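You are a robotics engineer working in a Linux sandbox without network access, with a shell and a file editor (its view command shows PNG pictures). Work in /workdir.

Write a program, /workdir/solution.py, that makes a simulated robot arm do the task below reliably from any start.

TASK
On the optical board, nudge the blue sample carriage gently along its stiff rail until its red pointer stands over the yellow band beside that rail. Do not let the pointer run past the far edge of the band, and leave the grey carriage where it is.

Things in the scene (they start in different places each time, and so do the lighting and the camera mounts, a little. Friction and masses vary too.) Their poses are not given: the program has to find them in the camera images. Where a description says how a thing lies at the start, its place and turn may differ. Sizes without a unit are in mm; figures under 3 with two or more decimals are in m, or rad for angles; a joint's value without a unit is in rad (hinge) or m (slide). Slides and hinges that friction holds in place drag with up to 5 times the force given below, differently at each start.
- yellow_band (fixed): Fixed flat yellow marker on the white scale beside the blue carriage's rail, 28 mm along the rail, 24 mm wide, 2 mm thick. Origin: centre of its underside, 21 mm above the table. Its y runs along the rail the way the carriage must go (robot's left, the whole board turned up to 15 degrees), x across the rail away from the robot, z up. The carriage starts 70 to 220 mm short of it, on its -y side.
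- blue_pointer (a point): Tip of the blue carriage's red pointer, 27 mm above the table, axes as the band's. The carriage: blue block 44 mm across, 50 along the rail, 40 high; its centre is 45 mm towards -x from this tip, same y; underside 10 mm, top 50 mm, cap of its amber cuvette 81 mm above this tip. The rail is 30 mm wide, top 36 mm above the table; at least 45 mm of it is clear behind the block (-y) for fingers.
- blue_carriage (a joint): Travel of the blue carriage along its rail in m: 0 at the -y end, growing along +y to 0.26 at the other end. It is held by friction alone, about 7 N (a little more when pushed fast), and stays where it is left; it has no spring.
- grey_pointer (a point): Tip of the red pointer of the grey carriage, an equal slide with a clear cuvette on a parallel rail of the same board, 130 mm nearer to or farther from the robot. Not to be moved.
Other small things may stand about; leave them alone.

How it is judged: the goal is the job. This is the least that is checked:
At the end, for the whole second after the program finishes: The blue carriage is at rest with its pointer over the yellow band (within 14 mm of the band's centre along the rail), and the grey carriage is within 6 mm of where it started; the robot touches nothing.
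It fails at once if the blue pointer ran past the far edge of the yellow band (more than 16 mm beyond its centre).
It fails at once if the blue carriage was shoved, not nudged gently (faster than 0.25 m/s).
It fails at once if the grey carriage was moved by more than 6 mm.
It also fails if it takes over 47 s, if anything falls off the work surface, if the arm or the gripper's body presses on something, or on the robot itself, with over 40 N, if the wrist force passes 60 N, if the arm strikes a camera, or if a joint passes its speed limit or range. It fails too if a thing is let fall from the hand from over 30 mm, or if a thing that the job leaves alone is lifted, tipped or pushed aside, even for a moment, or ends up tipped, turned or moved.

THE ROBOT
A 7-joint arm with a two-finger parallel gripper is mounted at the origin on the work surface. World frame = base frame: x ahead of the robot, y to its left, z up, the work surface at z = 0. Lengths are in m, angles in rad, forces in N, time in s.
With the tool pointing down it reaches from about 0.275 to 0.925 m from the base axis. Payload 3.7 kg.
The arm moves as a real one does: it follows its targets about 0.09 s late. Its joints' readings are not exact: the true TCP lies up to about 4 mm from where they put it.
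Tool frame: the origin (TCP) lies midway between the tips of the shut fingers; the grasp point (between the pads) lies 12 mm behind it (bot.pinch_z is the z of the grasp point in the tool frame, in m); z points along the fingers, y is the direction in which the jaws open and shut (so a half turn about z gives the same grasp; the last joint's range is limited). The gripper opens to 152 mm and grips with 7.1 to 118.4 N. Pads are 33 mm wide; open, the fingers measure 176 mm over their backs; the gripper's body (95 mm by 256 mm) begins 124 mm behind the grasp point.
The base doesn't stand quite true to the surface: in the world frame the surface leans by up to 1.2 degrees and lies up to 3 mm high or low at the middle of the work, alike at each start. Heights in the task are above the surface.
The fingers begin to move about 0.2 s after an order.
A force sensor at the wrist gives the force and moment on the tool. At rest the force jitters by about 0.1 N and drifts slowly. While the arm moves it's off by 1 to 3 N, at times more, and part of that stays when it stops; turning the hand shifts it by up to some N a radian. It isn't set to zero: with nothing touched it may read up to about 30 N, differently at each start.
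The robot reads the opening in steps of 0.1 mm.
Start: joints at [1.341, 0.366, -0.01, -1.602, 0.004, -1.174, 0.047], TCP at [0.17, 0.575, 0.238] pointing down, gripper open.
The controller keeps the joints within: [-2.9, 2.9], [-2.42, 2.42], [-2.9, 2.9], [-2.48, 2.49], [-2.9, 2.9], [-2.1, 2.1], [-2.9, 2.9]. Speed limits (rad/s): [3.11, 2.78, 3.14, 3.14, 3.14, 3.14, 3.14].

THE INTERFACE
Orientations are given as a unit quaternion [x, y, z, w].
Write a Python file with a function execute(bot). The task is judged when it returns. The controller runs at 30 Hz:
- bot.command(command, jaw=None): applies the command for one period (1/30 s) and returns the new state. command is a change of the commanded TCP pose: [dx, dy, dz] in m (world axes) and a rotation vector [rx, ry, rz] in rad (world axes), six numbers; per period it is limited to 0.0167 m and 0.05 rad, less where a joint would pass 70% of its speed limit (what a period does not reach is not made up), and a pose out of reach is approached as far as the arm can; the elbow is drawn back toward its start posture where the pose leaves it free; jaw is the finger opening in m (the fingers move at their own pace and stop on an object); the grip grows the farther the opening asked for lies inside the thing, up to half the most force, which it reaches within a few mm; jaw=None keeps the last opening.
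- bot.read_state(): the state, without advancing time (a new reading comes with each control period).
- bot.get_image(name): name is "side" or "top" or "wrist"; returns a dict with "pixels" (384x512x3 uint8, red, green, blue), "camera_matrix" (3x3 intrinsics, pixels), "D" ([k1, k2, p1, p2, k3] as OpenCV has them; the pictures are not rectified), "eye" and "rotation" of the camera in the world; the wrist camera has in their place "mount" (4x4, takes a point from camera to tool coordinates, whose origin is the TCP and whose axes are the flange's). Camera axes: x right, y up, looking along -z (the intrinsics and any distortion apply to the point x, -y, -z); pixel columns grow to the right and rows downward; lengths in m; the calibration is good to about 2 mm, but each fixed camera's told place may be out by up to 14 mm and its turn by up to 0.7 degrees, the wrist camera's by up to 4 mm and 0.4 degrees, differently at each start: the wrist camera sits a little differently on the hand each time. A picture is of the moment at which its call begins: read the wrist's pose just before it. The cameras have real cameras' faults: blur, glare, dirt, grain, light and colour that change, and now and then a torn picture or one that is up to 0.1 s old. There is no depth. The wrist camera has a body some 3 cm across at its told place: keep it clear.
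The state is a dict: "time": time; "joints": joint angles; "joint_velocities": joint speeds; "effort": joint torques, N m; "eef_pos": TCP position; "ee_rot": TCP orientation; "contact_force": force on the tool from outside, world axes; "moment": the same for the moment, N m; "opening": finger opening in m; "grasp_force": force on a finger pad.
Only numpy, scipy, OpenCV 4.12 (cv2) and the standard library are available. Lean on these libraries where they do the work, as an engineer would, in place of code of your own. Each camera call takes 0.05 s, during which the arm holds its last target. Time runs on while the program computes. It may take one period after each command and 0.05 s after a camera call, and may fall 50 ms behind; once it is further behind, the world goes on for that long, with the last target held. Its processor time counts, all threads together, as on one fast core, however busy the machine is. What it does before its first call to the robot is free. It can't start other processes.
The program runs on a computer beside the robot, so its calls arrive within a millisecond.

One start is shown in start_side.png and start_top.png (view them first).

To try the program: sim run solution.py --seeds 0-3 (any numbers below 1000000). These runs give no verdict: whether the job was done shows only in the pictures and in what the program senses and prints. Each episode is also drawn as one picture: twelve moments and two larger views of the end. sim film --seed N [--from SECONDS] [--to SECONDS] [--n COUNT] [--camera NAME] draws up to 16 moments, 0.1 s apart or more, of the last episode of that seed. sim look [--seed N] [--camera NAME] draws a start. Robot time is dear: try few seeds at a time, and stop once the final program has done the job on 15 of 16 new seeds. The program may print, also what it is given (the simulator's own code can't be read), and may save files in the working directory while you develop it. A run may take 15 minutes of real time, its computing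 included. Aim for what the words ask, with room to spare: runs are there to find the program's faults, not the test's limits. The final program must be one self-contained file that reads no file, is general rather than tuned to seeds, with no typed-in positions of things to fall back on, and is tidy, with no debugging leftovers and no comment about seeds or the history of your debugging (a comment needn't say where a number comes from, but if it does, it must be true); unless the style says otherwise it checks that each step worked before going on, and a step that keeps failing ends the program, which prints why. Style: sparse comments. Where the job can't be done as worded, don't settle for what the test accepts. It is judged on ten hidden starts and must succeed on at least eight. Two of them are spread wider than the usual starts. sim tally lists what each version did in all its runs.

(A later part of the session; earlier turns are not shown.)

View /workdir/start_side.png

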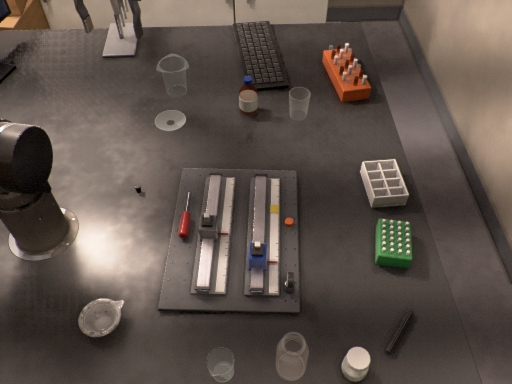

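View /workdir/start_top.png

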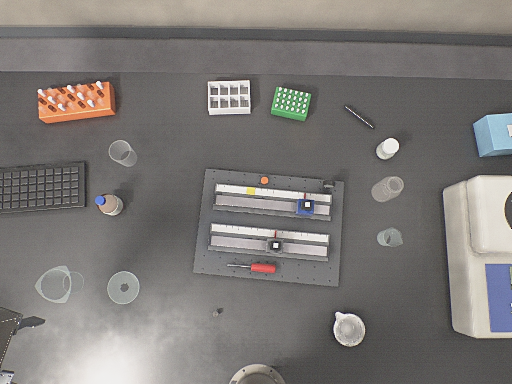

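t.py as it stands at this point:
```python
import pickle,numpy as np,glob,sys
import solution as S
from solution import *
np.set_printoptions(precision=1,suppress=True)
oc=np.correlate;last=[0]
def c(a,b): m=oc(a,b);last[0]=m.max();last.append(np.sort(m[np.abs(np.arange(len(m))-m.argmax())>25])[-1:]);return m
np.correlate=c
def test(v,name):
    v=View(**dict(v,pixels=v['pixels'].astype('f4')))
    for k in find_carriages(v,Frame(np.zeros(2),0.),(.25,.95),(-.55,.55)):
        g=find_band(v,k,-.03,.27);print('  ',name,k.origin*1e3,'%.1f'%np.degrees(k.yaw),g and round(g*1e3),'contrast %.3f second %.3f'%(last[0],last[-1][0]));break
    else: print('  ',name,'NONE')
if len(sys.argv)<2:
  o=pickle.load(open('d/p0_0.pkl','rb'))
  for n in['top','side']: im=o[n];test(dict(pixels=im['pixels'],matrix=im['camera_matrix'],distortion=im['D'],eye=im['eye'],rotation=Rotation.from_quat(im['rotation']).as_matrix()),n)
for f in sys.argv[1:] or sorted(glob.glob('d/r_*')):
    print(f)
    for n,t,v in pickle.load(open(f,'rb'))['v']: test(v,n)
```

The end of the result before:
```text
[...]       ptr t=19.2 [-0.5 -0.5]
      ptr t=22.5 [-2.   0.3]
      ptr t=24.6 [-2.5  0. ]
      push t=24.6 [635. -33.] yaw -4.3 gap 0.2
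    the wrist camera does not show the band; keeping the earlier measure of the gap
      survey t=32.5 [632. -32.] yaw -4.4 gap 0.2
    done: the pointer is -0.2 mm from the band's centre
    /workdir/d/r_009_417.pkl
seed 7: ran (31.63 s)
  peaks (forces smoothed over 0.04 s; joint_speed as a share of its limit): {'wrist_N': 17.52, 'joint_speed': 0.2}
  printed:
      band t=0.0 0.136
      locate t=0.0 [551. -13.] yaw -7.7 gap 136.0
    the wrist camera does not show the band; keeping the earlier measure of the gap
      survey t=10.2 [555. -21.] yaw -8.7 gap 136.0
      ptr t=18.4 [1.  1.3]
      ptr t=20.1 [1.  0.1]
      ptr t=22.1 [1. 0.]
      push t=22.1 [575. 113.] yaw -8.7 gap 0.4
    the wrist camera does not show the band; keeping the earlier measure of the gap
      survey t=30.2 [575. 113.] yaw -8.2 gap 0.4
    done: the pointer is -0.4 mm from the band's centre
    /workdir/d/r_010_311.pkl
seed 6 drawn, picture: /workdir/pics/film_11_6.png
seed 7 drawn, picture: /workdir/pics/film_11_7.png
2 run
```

```bash
cd /workdir; python3 t.py d/r_009* d/r_010* | grep -v NONE; sim run solution.py --seeds 100-107
```

```text
d/r_009_417.pkl
   side [ 632.9 -216.9] -3.9 195 contrast 0.323 second 0.025
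   wrist [ 620.5 -228.2] -4.2 194 contrast 0.290 second 0.010
   wrist [ 619.1 -227.3] -4.2 193 contrast 0.309 second 0.009
   wrist [ 618.4 -227.3] -3.9 193 contrast 0.282 second 0.015
   wrist [ 619.8 -227.3] -4.3 194 contrast 0.307 second 0.006
   wrist [ 625.8 -142. ] -3.8 107 contrast 0.315 second 0.030
   wrist [631.1 -53.5] -3.7 18 contrast 0.206 second 0.025
   wrist [632.2 -32.8] -3.6 -3 contrast 0.102 second 0.030
   wrist [631.8 -32.7] -4.0 -3 contrast 0.173 second 0.021
   wrist [632.2 -33.8] -3.7 -3 contrast 0.152 second 0.016
   wrist [630.8 -33.8] -3.6 -2 contrast 0.177 second 0.026
   wrist [632.  -32.3] -4.4 -4 contrast 0.204 second 0.021
d/r_010_311.pkl
   side [550.6 -12.8] -7.7 136 contrast 0.295 second 0.033
   wrist [555.6 -21. ] -8.5 134 contrast 0.306 second 0.040
   wrist [554.7 -21.8] -8.3 133 contrast 0.343 second 0.032
   wrist [553.9 -21.6] -8.4 133 contrast 0.281 second 0.042
   wrist [554.7 -20.9] -8.7 134 contrast 0.292 second 0.047
   wrist [568.5  62.5] -8.0 49 contrast 0.363 second 0.037
   wrist [573.1  93.4] -8.0 17 contrast 0.354 second 0.033
   wrist [576.3 113.1] -8.0 -3 contrast 0.287 second 0.034
   wrist [575.1 112.6] -8.3 -2 contrast 0.286 second 0.029
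   wrist [574.5 112.2] -8.3 -2 contrast 0.290 second 0.036
   wrist [573.4 111.3] -8.1 -2 contrast 0.291 second 0.044
   wrist [574.5 113.3] -8.2 -3 contrast 0.265 second 0.034
seed 100: ran (22.17 s)
  peaks (forces smoothed over 0.04 s; joint_speed as a share of its limit): {'wrist_N': 17.99, 'joint_speed': 0.26}
  printed:
    done: the pointer is -1.8 mm from the band's centre
seed 101: ran (23.17 s)
  peaks (forces smoothed over 0.04 s; joint_speed as a share of its limit): {'wrist_N': 15.64, 'joint_speed': 0.23}
  printed:
    done: the pointer is +0.7 mm from the band's centre
seed 102: ran (23.6 s)
  peaks (forces smoothed over 0.04 s; joint_speed as a share of its limit): {'wrist_N': 17.26, 'joint_speed': 0.2}
  printed:
    done: the pointer is -1.3 mm from the band's centre
seed 103: ran (22.07 s)
  peaks (forces smoothed over 0.04 s; joint_speed as a share of its limit): {'wrist_N': 11.44, 'joint_speed': 0.2}
  printed:
    done: the pointer is +0.4 mm from the band's centre
seed 104: ran (21.37 s)
  peaks (forces smoothed over 0.04 s; joint_speed as a share of its limit): {'wrist_N': 17.63, 'joint_speed': 0.22}
  printed:
    done: the pointer is -0.3 mm from the band's centre
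seed 105: ran (21.57 s)
  peaks (forces smoothed over 0.04 s; joint_speed as a share of its limit): {'wrist_N': 13.13, 'joint_speed': 0.2}
  printed:
    done: the pointer is -0.4 mm from the band's centre
seed 106: ran (21.3 s)
  peaks (forces smoothed over 0.04 s; joint_speed as a share of its limit): {'wrist_N': 16.37, 'joint_speed': 0.21}
  printed:
    done: the pointer is -0.4 mm from the band's centre
seed 107: ran (22.73 s)
  peaks (forces smoothed over 0.04 s; joint_speed as a share of its limit): {'wrist_N': 15.82, 'joint_speed': 0.21}
  printed:
    done: the pointer is +0.3 mm from the band's centre
seed 100 drawn, picture: /workdir/pics/film_19_100.png
seed 101 drawn, picture: /workdir/pics/film_19_101.png
seed 102 drawn, picture: /workdir/pics/film_19_102.png
seed 103 drawn, picture: /workdir/pics/film_19_103.png
seed 104 drawn, picture: /workdir/pics/film_19_104.png
seed 105 drawn, picture: /workdir/pics/film_19_105.png
seed 106 drawn, picture: /workdir/pics/film_19_106.png
seed 107 drawn, picture: /workdir/pics/film_19_107.png
8 run
```

```bash
cd /workdir; sim run solution.py --seeds 108-115 | grep -v -e printed -e drawn; python3 - <<'E'
import cv2,glob,numpy as np
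F=[glob.glob(f'pics/film_*_{s}.png')[0] for s in range(100,116)]
I=[cv2.imread(f) for f in F]
T=[cv2.putText(cv2.resize(i[690:990,90:490],(500,375)),str(100+k),(5,25),0,.8,(0,255,255),2) for k,i in enumerate(I)]
cv2.imwrite('m.png',np.vstack([np.hstack(T[r*4:r*4+4]) for r in range(4)]))
T=[np.hstack([i[0:225,0:300],i[450:675,900:1200]]) for i in I]
cv2.imwrite('m2.png',np.vstack([np.hstack(T[r*3:r*3+3]) for r in range(5)]+[np.hstack([T[15],T[15]*0,T[15]*0])]))
E
sim tally
```

View /workdir/m.png

View /workdir/m2.png

```bash
cd /workdir; cat solution.py
```

```text
seed 108: ran (23.77 s)
  peaks (forces smoothed over 0.04 s; joint_speed as a share of its limit): {'wrist_N': 17.62, 'joint_speed': 0.23}
    done: the pointer is -0.6 mm from the band's centre
seed 109: ran (23.5 s)
  peaks (forces smoothed over 0.04 s; joint_speed as a share of its limit): {'wrist_N': 17.5, 'joint_speed': 0.22}
    done: the pointer is +0.3 mm from the band's centre
seed 110: ran (21.6 s)
  peaks (forces smoothed over 0.04 s; joint_speed as a share of its limit): {'wrist_N': 14.41, 'joint_speed': 0.2}
    done: the pointer is +0.1 mm from the band's centre
seed 111: ran (21.57 s)
  peaks (forces smoothed over 0.04 s; joint_speed as a share of its limit): {'wrist_N': 16.45, 'joint_speed': 0.26}
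    done: the pointer is +0.5 mm from the band's centre
seed 112: ran (22.73 s)
  peaks (forces smoothed over 0.04 s; joint_speed as a share of its limit): {'wrist_N': 15.95, 'joint_speed': 0.2}
    done: the pointer is -0.6 mm from the band's centre
seed 113: ran (20.68 s)
  peaks (forces smoothed over 0.04 s; joint_speed as a share of its limit): {'wrist_N': 15.87, 'joint_speed': 0.2}
    done: the pointer is -1.6 mm from the band's centre
seed 114: ran (21.97 s)
  peaks (forces smoothed over 0.04 s; joint_speed as a share of its limit): {'wrist_N': 16.4, 'joint_speed': 0.25}
    done: the pointer is -1.6 mm from the band's centre
seed 115: ran (21.33 s)
  peaks (forces smoothed over 0.04 s; joint_speed as a share of its limit): {'wrist_N': 16.24, 'joint_speed': 0.2}
    done: the pointer is -1.0 mm from the band's centre
8 run
version 1, p0.py: 1 runs, on seeds 1; peak wrist force 0 N, highest fall 0 mm, largest shift of a thing to be left alone 1 mm
version 2, p1.py: 1 runs, on seeds 1; peak wrist force 2 N, highest fall 0 mm, largest shift of a thing to be left alone 1 mm
version 3, dev.py: 3 runs, on seeds 0-2; peak wrist force 20 N, highest fall 0 mm, largest shift of a thing to be left alone 1 mm
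version 4, dev.py: 4 runs, on seeds 0,3-5; peak wrist force 19 N, highest fall 0 mm, largest shift of a thing to be left alone 1 mm
version 5, dev.py: 2 runs, on seeds 6-7; peak wrist force 18 N, highest fall 0 mm, largest shift of a thing to be left alone 1 mm
version 6, solution.py as it stands: 16 runs, on seeds 100-115; peak wrist force 18 N, highest fall 0 mm, largest shift of a thing to be left alone 1 mm
```

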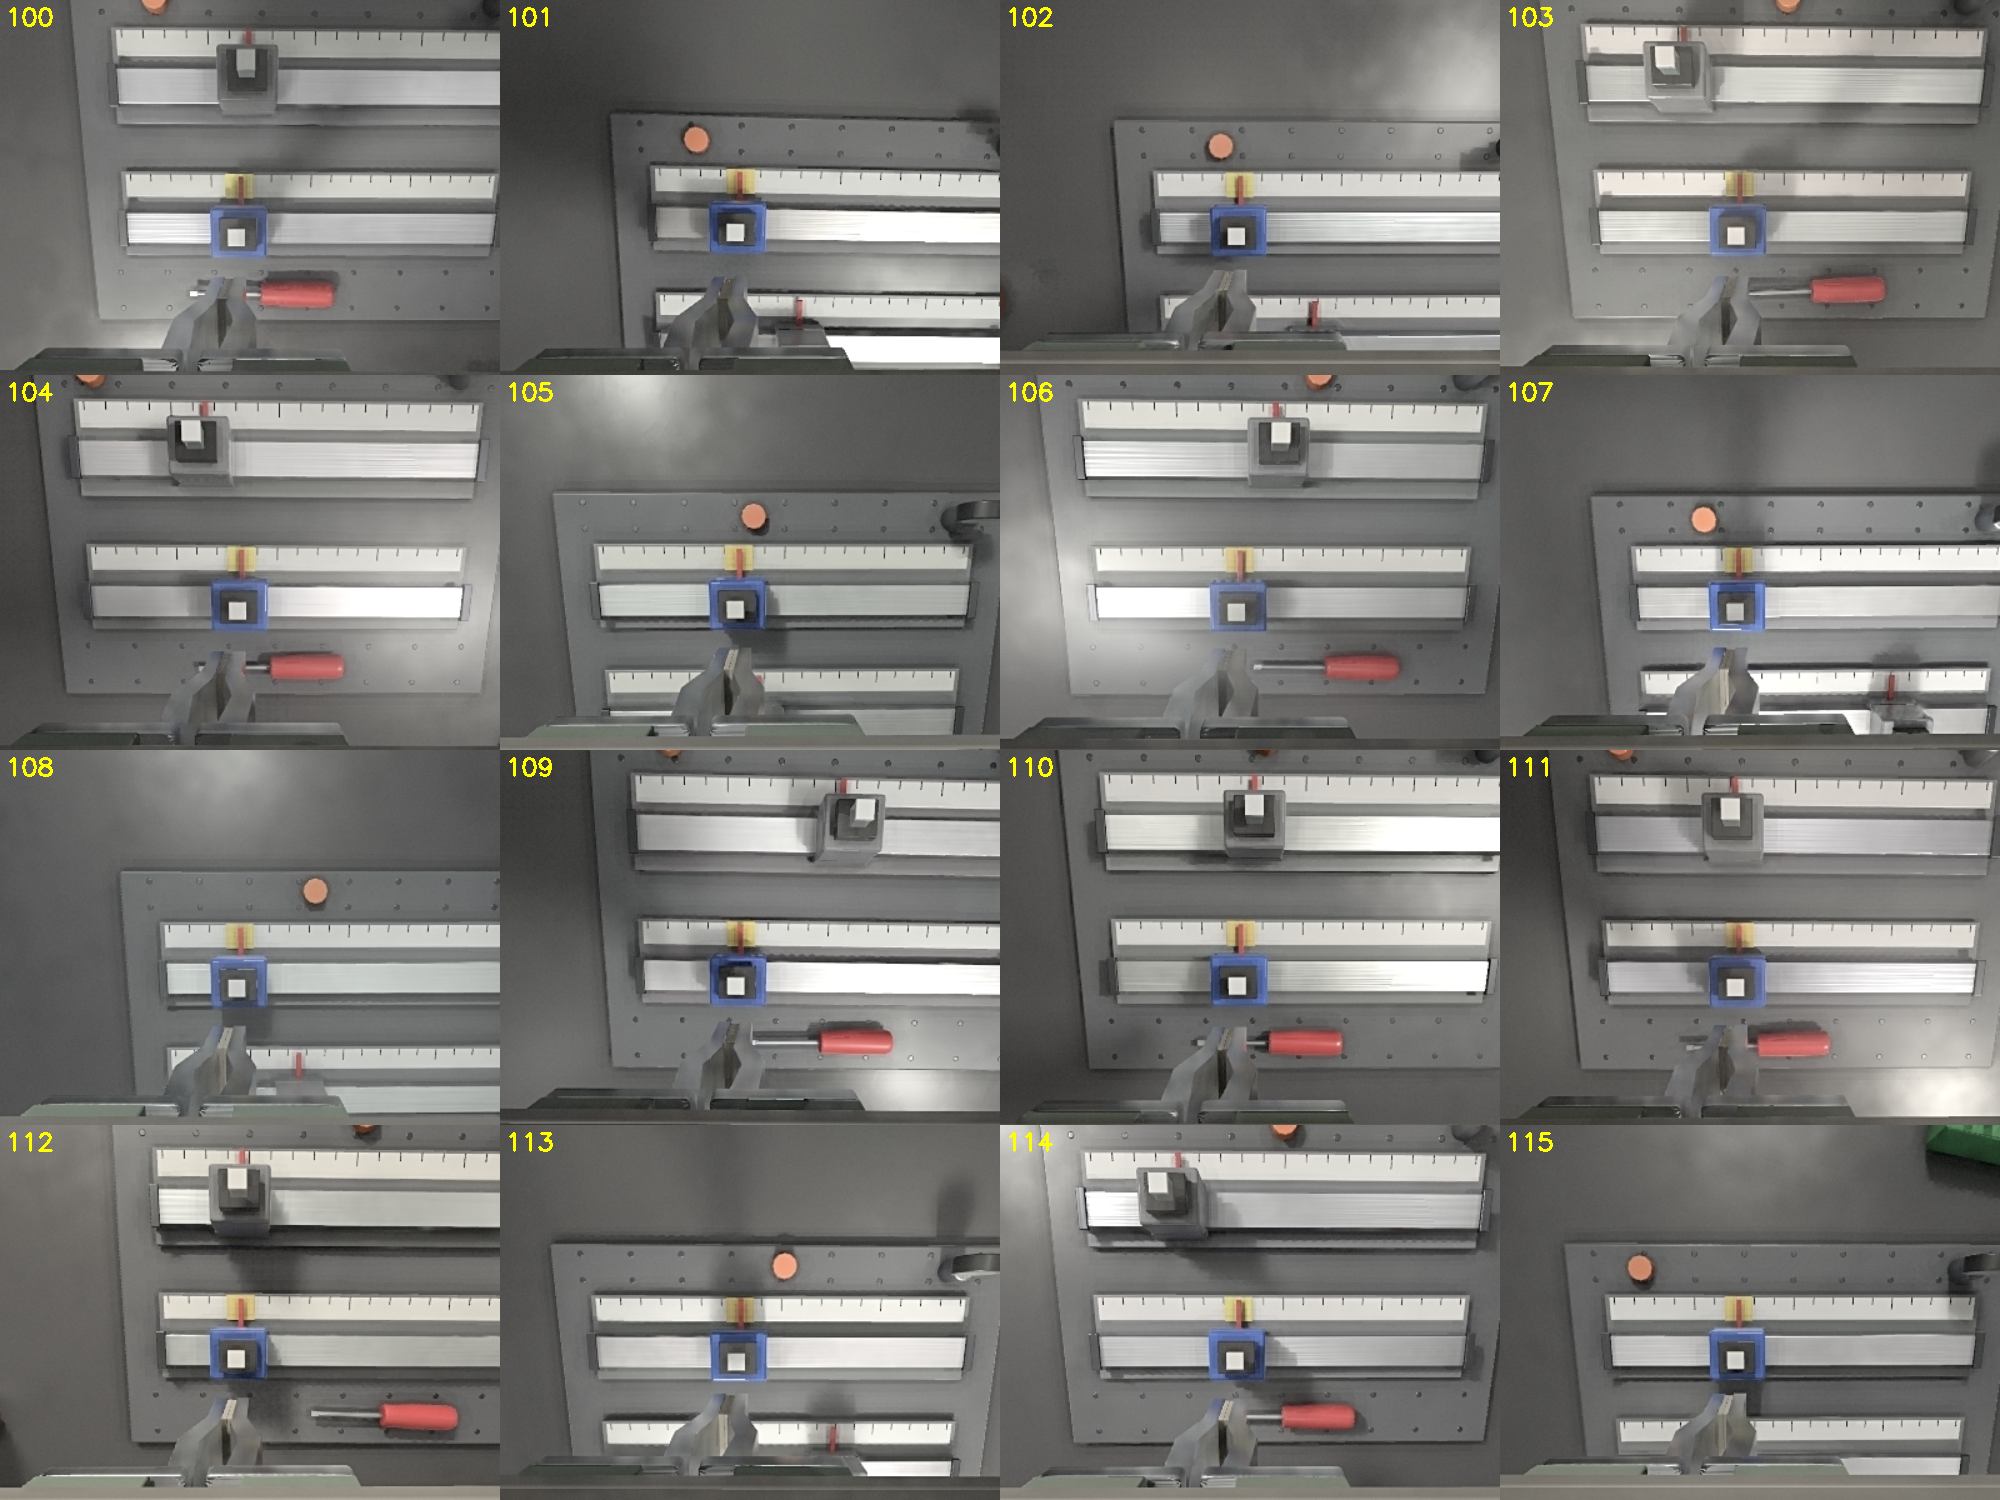

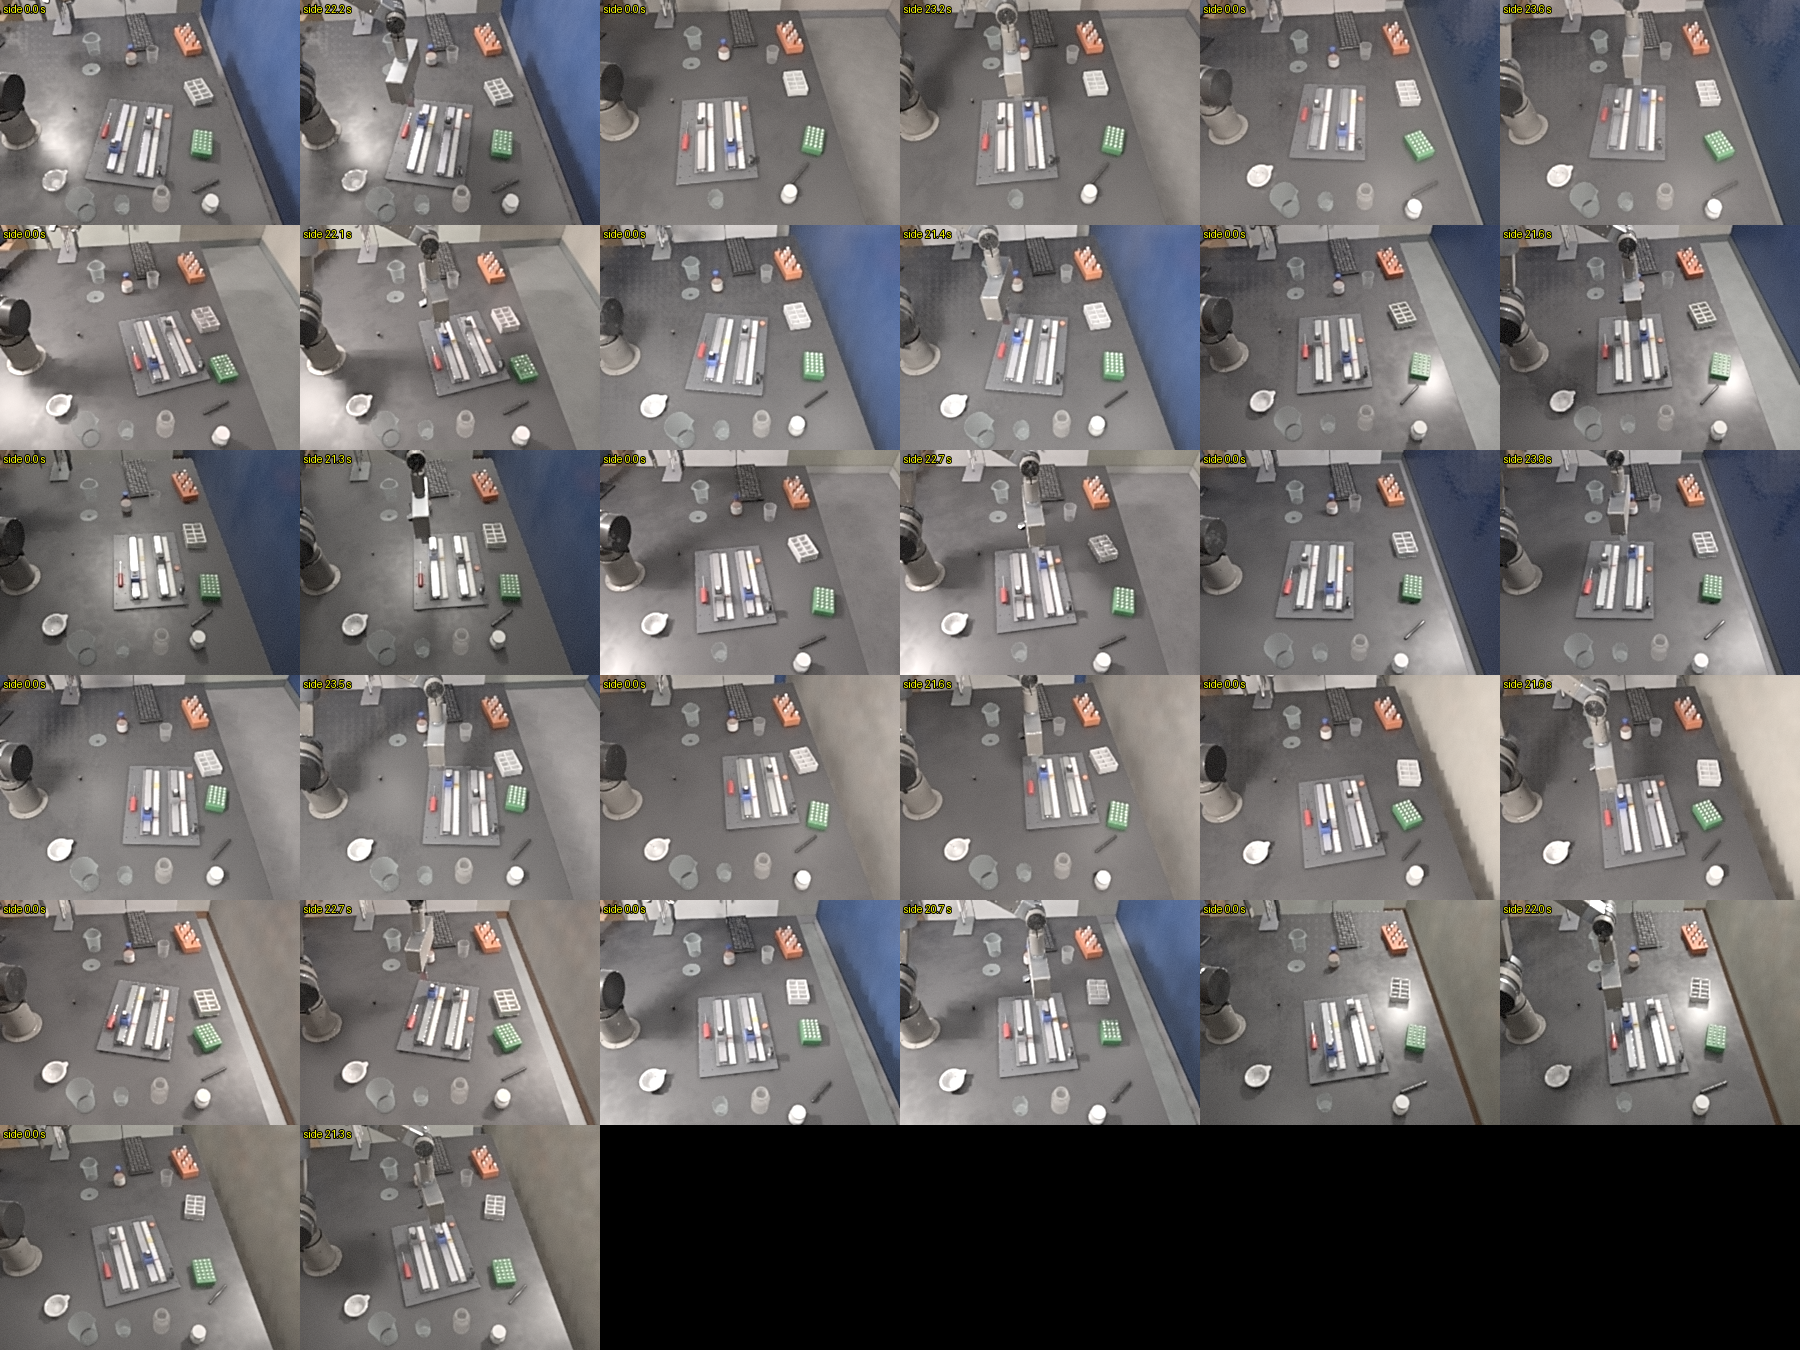

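```text
"""Push the blue carriage along its rail with shut fingers until its pointer is over the band."""
from dataclasses import dataclass
from itertools import product

import cv2
import numpy as np
from scipy import ndimage
from scipy.spatial.transform import Rotation

RATE = 30
TIME_BUDGET = 45.0

BAND_Z = 0.023
BAND_HALF_LENGTH = 0.014
BAND_CONTRAST = 0.05
POINTER_Z = 0.027
BLOCK_TOP_Z = 0.077
TIP_TO_BLOCK = 0.045
BLOCK_HALF_LENGTH = 0.025
FINGER_HALF_THICKNESS = 0.012
CONTACT_OFFSET = BLOCK_HALF_LENGTH + FINGER_HALF_THICKNESS
ENTRY_CLEARANCE = 0.012

TRAVEL_Z = 0.29
SURVEY_Z = 0.15
PUSH_Z = 0.054
# Places of the TCP for a look from above, in the carriage's frame.
VIEWPOINTS = ((-0.085, 0.0, SURVEY_Z), (-0.12, 0.08, 0.2), (-0.07, 0.15, 0.22), (-0.11, -0.06, 0.22))

PUSH_SPEED = 0.035
FINE_SPEED = 0.015
FINE_DISTANCE = 0.02
AIM_TOLERANCE = 0.002
DONE_TOLERANCE = 0.007
BUMP_FORCE = 12.0
JAM_FORCE = 46.0
YIELD_RATE = 0.0005  # m/s per N
YIELD_MAX = 0.008


class StepFailed(Exception):
    pass


@dataclass
class Frame:
    """Frame in the table's plane: x across the rail, y along it."""
    origin: np.ndarray
    yaw: float

    @property
    def axes(self):
        c, s = np.cos(self.yaw), np.sin(self.yaw)
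        return np.array([[c, -s], [s, c]])

    def to_world(self, xy):
        return self.origin + self.axes @ xy

    def to_local(self, xy):
        return self.axes.T @ (xy[:2] - self.origin)

    def shifted(self, x, y):
        return Frame(self.to_world([x, y]), self.yaw)


@dataclass
class View:
    pixels: np.ndarray
    matrix: np.ndarray
    distortion: np.ndarray
    eye: np.ndarray
    rotation: np.ndarray


class Patch:
    """A view resampled on a level plane; rows follow the frame's x and columns its y."""

    def __init__(self, view, frame, z, xs, ys, step):
        self.frame, self.step = frame, step
        self.corner = np.array([xs[0], ys[0]])
        grid = np.zeros((3, 3))
        grid[:2, :2] = frame.axes[:, ::-1] * step
        grid[:, 2] = np.append(frame.to_world(self.corner), z) - view.eye
        to_camera = np.diag([1, -1, -1]) @ view.rotation.T @ grid
        size = (round((ys[1] - ys[0]) / step) + 1, round((xs[1] - xs[0]) / step) + 1)
        maps = cv2.initUndistortRectifyMap(view.matrix, view.distortion, np.linalg.inv(to_camera),
                                           np.eye(3), size, cv2.CV_32FC1)
        self.rgb = cv2.remap(view.pixels, *maps, cv2.INTER_LINEAR, borderMode=cv2.BORDER_REPLICATE)

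    def to_world(self, row_col):
        return self.frame.to_world(self.corner + self.step * np.asarray(row_col))

    def score(self, colour):
        score = colour(*np.moveaxis(self.rgb, 2, 0)) / (self.rgb.max(axis=2) + 30)
        return score - np.median(score)

    def blobs(self, colour, floor, areas, smooth):
        """Cells of each blob of a colour, cut at half its peak, strongest first."""
        score = cv2.GaussianBlur(self.score(colour), (0, 0), smooth / self.step)
        labels, _ = ndimage.label(score > floor)
        found = []
        for label, box in enumerate(ndimage.find_objects(labels), 1):
            inside = np.where(labels[box] == label, score[box], 0)
            peak = inside.max()
            cells = np.argwhere(inside > peak / 2) + [box[0].start, box[1].start]
            if areas[0] < len(cells) * self.step ** 2 < areas[1]:
                found.append((peak, cells))
        return [cells for _, cells in sorted(found, key=lambda blob: -blob[0])]


def yellow(r, g, b):
    return np.minimum(r, g) - b


def blue(r, g, b):
    return b - np.maximum(r, g)


def red(r, g, b):
    return r - np.maximum(g, b) - 0.5 * np.abs(g - b)


def edge_angle(patch):
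    """Turn of the scale's and the rail's long edges against the patch's y axis."""
    grey = cv2.GaussianBlur(patch.rgb.mean(axis=2), (0, 0), 0.003 / patch.step)
    gx, gy = np.gradient(grey)
    doubled = (gx + 1j * gy) ** 2
    angle = 0.0
    for window in np.radians([35, 20, 10, 10]):
        near = np.abs(np.angle(doubled) / 2 - angle) < window
        angle = float(np.angle(doubled[near].sum())) / 2
    return angle


def find_pointer(view, guess, margin):
    """Tip of the red pointer, within a margin along the rail of the guess's origin."""
    patch = Patch(view, guess, POINTER_Z, (-0.022, 0.02), (-margin, margin), 0.0005)
    for cells in patch.blobs(red, 0.04, (0.2e-4, 3e-4), 0.001):
        length, width = np.ptp(cells, axis=0) * patch.step
        if length > width and width < 0.012:
            return patch.to_world([cells[:, 0].max(), cells[:, 1].mean()])
    return None


def find_carriages(view, frame, xs, ys):
    """Frames at the pointer tips of the blue blocks in a region."""
    patch = Patch(view, frame, BLOCK_TOP_Z - 0.005, xs, ys, 0.002)
    for cells in patch.blobs(blue, 0.06, (5e-4, 50e-4), 0.002):
        block = Frame(patch.to_world(cells.mean(axis=0)), frame.yaw)
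        block.yaw += edge_angle(Patch(view, block, BAND_Z, (-0.04, 0.08), (-0.07, 0.13), 0.002))
        tip = find_pointer(view, block.shifted(TIP_TO_BLOCK, 0), 0.04)
        if tip is not None:
            carriage = Frame(tip, block.yaw)
            carriage.yaw += edge_angle(Patch(view, carriage, BAND_Z, (-0.03, 0.02), (-0.06, 0.13), 0.001))
            yield carriage


def find_band(view, frame, nearest, farthest, contrast=BAND_CONTRAST):
    """Distance along the scale from a frame on the pointer's line to the band's centre."""
    step, flank = 0.001, 10
    box = np.ones(round(2 * BAND_HALF_LENGTH / step) + 1)
    border = (len(box) // 2 + flank) * step
    patch = Patch(view, frame, BAND_Z, (-0.014, -0.001), (nearest - border, farthest + border), step)
    sides = np.full(flank, -0.5 / flank)
    match = np.correlate(patch.score(yellow).mean(axis=0), np.r_[sides, box / len(box), sides])
    best = match.argmax()
    if match[best] < contrast or best in (0, len(match) - 1):
        return None
    return nearest + best * step


class Robot:
    def __init__(self, bot):
        self.bot = bot
        self.state = bot.read_state()
        self.target = np.array(self.state["eef_pos"])
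        self.attitude = Rotation.from_quat(self.state["ee_rot"])
        self.force_zero = np.array(self.state["contact_force"])

    @property
    def position(self):
        return np.array(self.state["eef_pos"])

    @property
    def force(self):
        return self.state["contact_force"] - self.force_zero

    @property
    def time_left(self):
        return TIME_BUDGET - self.state["time"]

    def step(self, shift, turn):
        self.state = self.bot.command(np.r_[shift, turn], jaw=0.0)
        self.target = self.target + shift
        self.attitude = Rotation.from_rotvec(turn) * self.attitude

    def hold(self, seconds):
        for _ in range(round(seconds * RATE)):
            self.step(np.zeros(3), np.zeros(3))

    def tare(self):
        self.force_zero = np.array(self.state["contact_force"])

    def move(self, goal, speed, yaw=None, force_limit=np.inf, yielding=False):
        """Straight move with smooth ramps; False if the force limit cut it short.

        A yielding move gives way to forces across its path, so that it loads only the way it goes.
        """
        shift, turn = goal - self.target, np.zeros(3)
        if yaw is not None:
            turn = (Rotation.from_euler("xz", [np.pi, yaw]) * self.attitude.inv()).as_rotvec()
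        seconds = max(np.linalg.norm(shift) / speed, np.linalg.norm(turn) / 0.8)
        ramp = np.hanning(round((0.25 + 1.2 * speed) * RATE))
        shares = np.convolve(np.ones(int(seconds * RATE) + 1), ramp)
        given = np.zeros(3)
        for share in shares / shares.sum():
            give = np.zeros(3)
            if yielding:
                across = self.force - shift * (self.force @ shift) / (shift @ shift)
                give = np.clip(given + across * YIELD_RATE / RATE, -YIELD_MAX, YIELD_MAX) - given
                given += give
            self.step(shift * share + give, turn * share)
            if np.linalg.norm(self.force) > force_limit:
                return False
        return True

    def place(self, goal, speed, yaw):
        """Free move, then one correction of the tracking error that is left."""
        self.move(goal, speed, yaw)
        self.hold(0.25)
        error = goal - self.position
        if np.linalg.norm(error) > 0.02:
            raise StepFailed(f"the arm did not reach {goal.round(3)}")
        self.move(self.target + error, 0.05)
        self.hold(0.25)

    def look(self, camera):
        """Median of three pictures, which drops a torn or stale one. The arm must be at rest."""
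        self.state = self.bot.read_state()
        shots = [self.bot.get_image(camera) for _ in range(3)]
        pixels = np.median([shot["pixels"] for shot in shots], axis=0).astype(np.float32)
        shot = shots[0]
        if camera == "wrist":
            hand = Rotation.from_quat(self.state["ee_rot"]).as_matrix()
            mount = np.asarray(shot["mount"])
            eye, rotation = self.position + hand @ mount[:3, 3], hand @ mount[:3, :3]
        else:
            eye, rotation = shot["eye"], Rotation.from_quat(shot["rotation"]).as_matrix()
        return View(pixels, np.asarray(shot["camera_matrix"]), np.asarray(shot["D"]), eye, rotation)


def locate(robot):
    """The carriage's frame and the gap from its pointer to the band, from a fixed camera."""
    for strictness, camera in product((3, 2, 1), ("top", "side")):
        view = robot.look(camera)
        for carriage in find_carriages(view, Frame(np.zeros(2), 0.0), (0.25, 0.95), (-0.55, 0.55)):
            gap = find_band(view, carriage, 0.03, 0.27, strictness * BAND_CONTRAST)
            if gap is not None:
                return carriage, gap
    raise StepFailed("the fixed cameras show no blue carriage with a yellow band")


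def survey(robot, carriage, gap):
    """Measure again with the wrist camera, from further viewpoints if glare or dirt hides things."""
    seen = None
    for x, y, z in VIEWPOINTS:
        robot.move(np.append(carriage.to_world([x, y]), z), 0.18, carriage.yaw)
        robot.hold(0.35)
        view = robot.look("wrist")
        for seen in find_carriages(view, carriage, (-0.12, 0.03), (-0.08, 0.08)):
            measured = find_band(view, seen, gap - 0.025, gap + 0.025)
            if measured is not None:
                return seen, measured
        if robot.time_left < 4:
            break
    if seen is None:
        raise StepFailed("the wrist camera does not show the blue carriage's pointer")
    print("the wrist camera does not show the band; keeping the earlier measure of the gap")
    return seen, gap


def enter(robot, carriage):
    """Lower the shut fingers behind the block; False if they meet something."""
    if robot.state["opening"] > 0.005:
        raise StepFailed("the fingers did not shut")
    spot = carriage.to_world([-TIP_TO_BLOCK, -CONTACT_OFFSET - ENTRY_CLEARANCE])
    robot.place(np.append(spot, SURVEY_Z - 0.02), 0.12, carriage.yaw)
    robot.tare()
    for z, speed in ((BLOCK_TOP_Z + 0.015, 0.07), (PUSH_Z, 0.035)):
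        if not robot.move(robot.target + [0, 0, z - robot.position[2]], speed, force_limit=BUMP_FORCE):
            return False
        robot.hold(0.15)
    robot.tare()
    return True


def push(robot, carriage, gap):
    """Nudge the block towards the band, looking between nudges; returns its frame and the gap left."""
    band_y, lead = gap, CONTACT_OFFSET
    for _ in range(8):
        x, y = carriage.to_local(robot.position)
        gap = band_y - y - lead
        if gap < AIM_TOLERANCE or robot.time_left < 8:
            break
        if abs(x + TIP_TO_BLOCK) > 0.018 or abs(robot.position[2] - PUSH_Z) > 0.011:
            print("the fingers strayed from the block's face")
            break
        if gap > 1.5 * FINE_DISTANCE:
            stroke, speed = min(gap - FINE_DISTANCE, 0.1), PUSH_SPEED
        else:
            stroke, speed = gap, FINE_SPEED
        goal = robot.target + np.append(carriage.axes @ [0, stroke], 0)
        if not robot.move(goal, speed, force_limit=JAM_FORCE, yielding=True):
            print(f"the push stopped at {np.linalg.norm(robot.force):.0f} N")
            break
        robot.hold(0.3)

        view = robot.look("wrist")
        y = carriage.to_local(robot.position)[1]
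        measured = find_band(view, carriage, band_y - 0.015, band_y + 0.015)
        if measured is not None:
            band_y = measured
        tip = find_pointer(view, carriage.shifted(0, y + lead), 0.02)
        if tip is not None:
            lead = carriage.to_local(tip)[1] - y
    pointer_y = max(carriage.to_local(robot.position)[1] + lead, 0)
    return carriage.shifted(0, pointer_y), band_y - pointer_y


def withdraw(robot, carriage):
    """Unload the fingers, clear the block's face and rise."""
    back = -np.append(carriage.axes[:, 1], 0)
    slack = max((robot.position - robot.target) @ back, 0)
    robot.move(robot.target + back * (slack + 0.008), 0.04)
    robot.move(np.append(robot.target[:2], SURVEY_Z), 0.12)


def run(robot):
    carriage, gap = locate(robot)
    robot.move(np.append(robot.target[:2], TRAVEL_Z), 0.2)
    robot.move(np.append(carriage.to_world(VIEWPOINTS[0][:2]), TRAVEL_Z), 0.3, carriage.yaw)
    carriage, gap = survey(robot, carriage, gap)

    for _ in range(3):
        if gap < DONE_TOLERANCE or robot.time_left < 14:
            break
        if enter(robot, carriage):
            carriage, gap = push(robot, carriage, gap)
            withdraw(robot, carriage)
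        else:
            print("the fingers met something on the way down")
            robot.move(np.append(robot.target[:2], SURVEY_Z), 0.12)
        carriage, gap = survey(robot, carriage, gap)
    if abs(gap) > BAND_HALF_LENGTH:
        raise StepFailed(f"the pointer is left {-gap * 1000:+.1f} mm from the band's centre")
    print(f"done: the pointer is {-gap * 1000:+.1f} mm from the band's centre")


def execute(bot):
    try:
        run(Robot(bot))
    except StepFailed as failure:
        print(f"giving up: {failure}")
```

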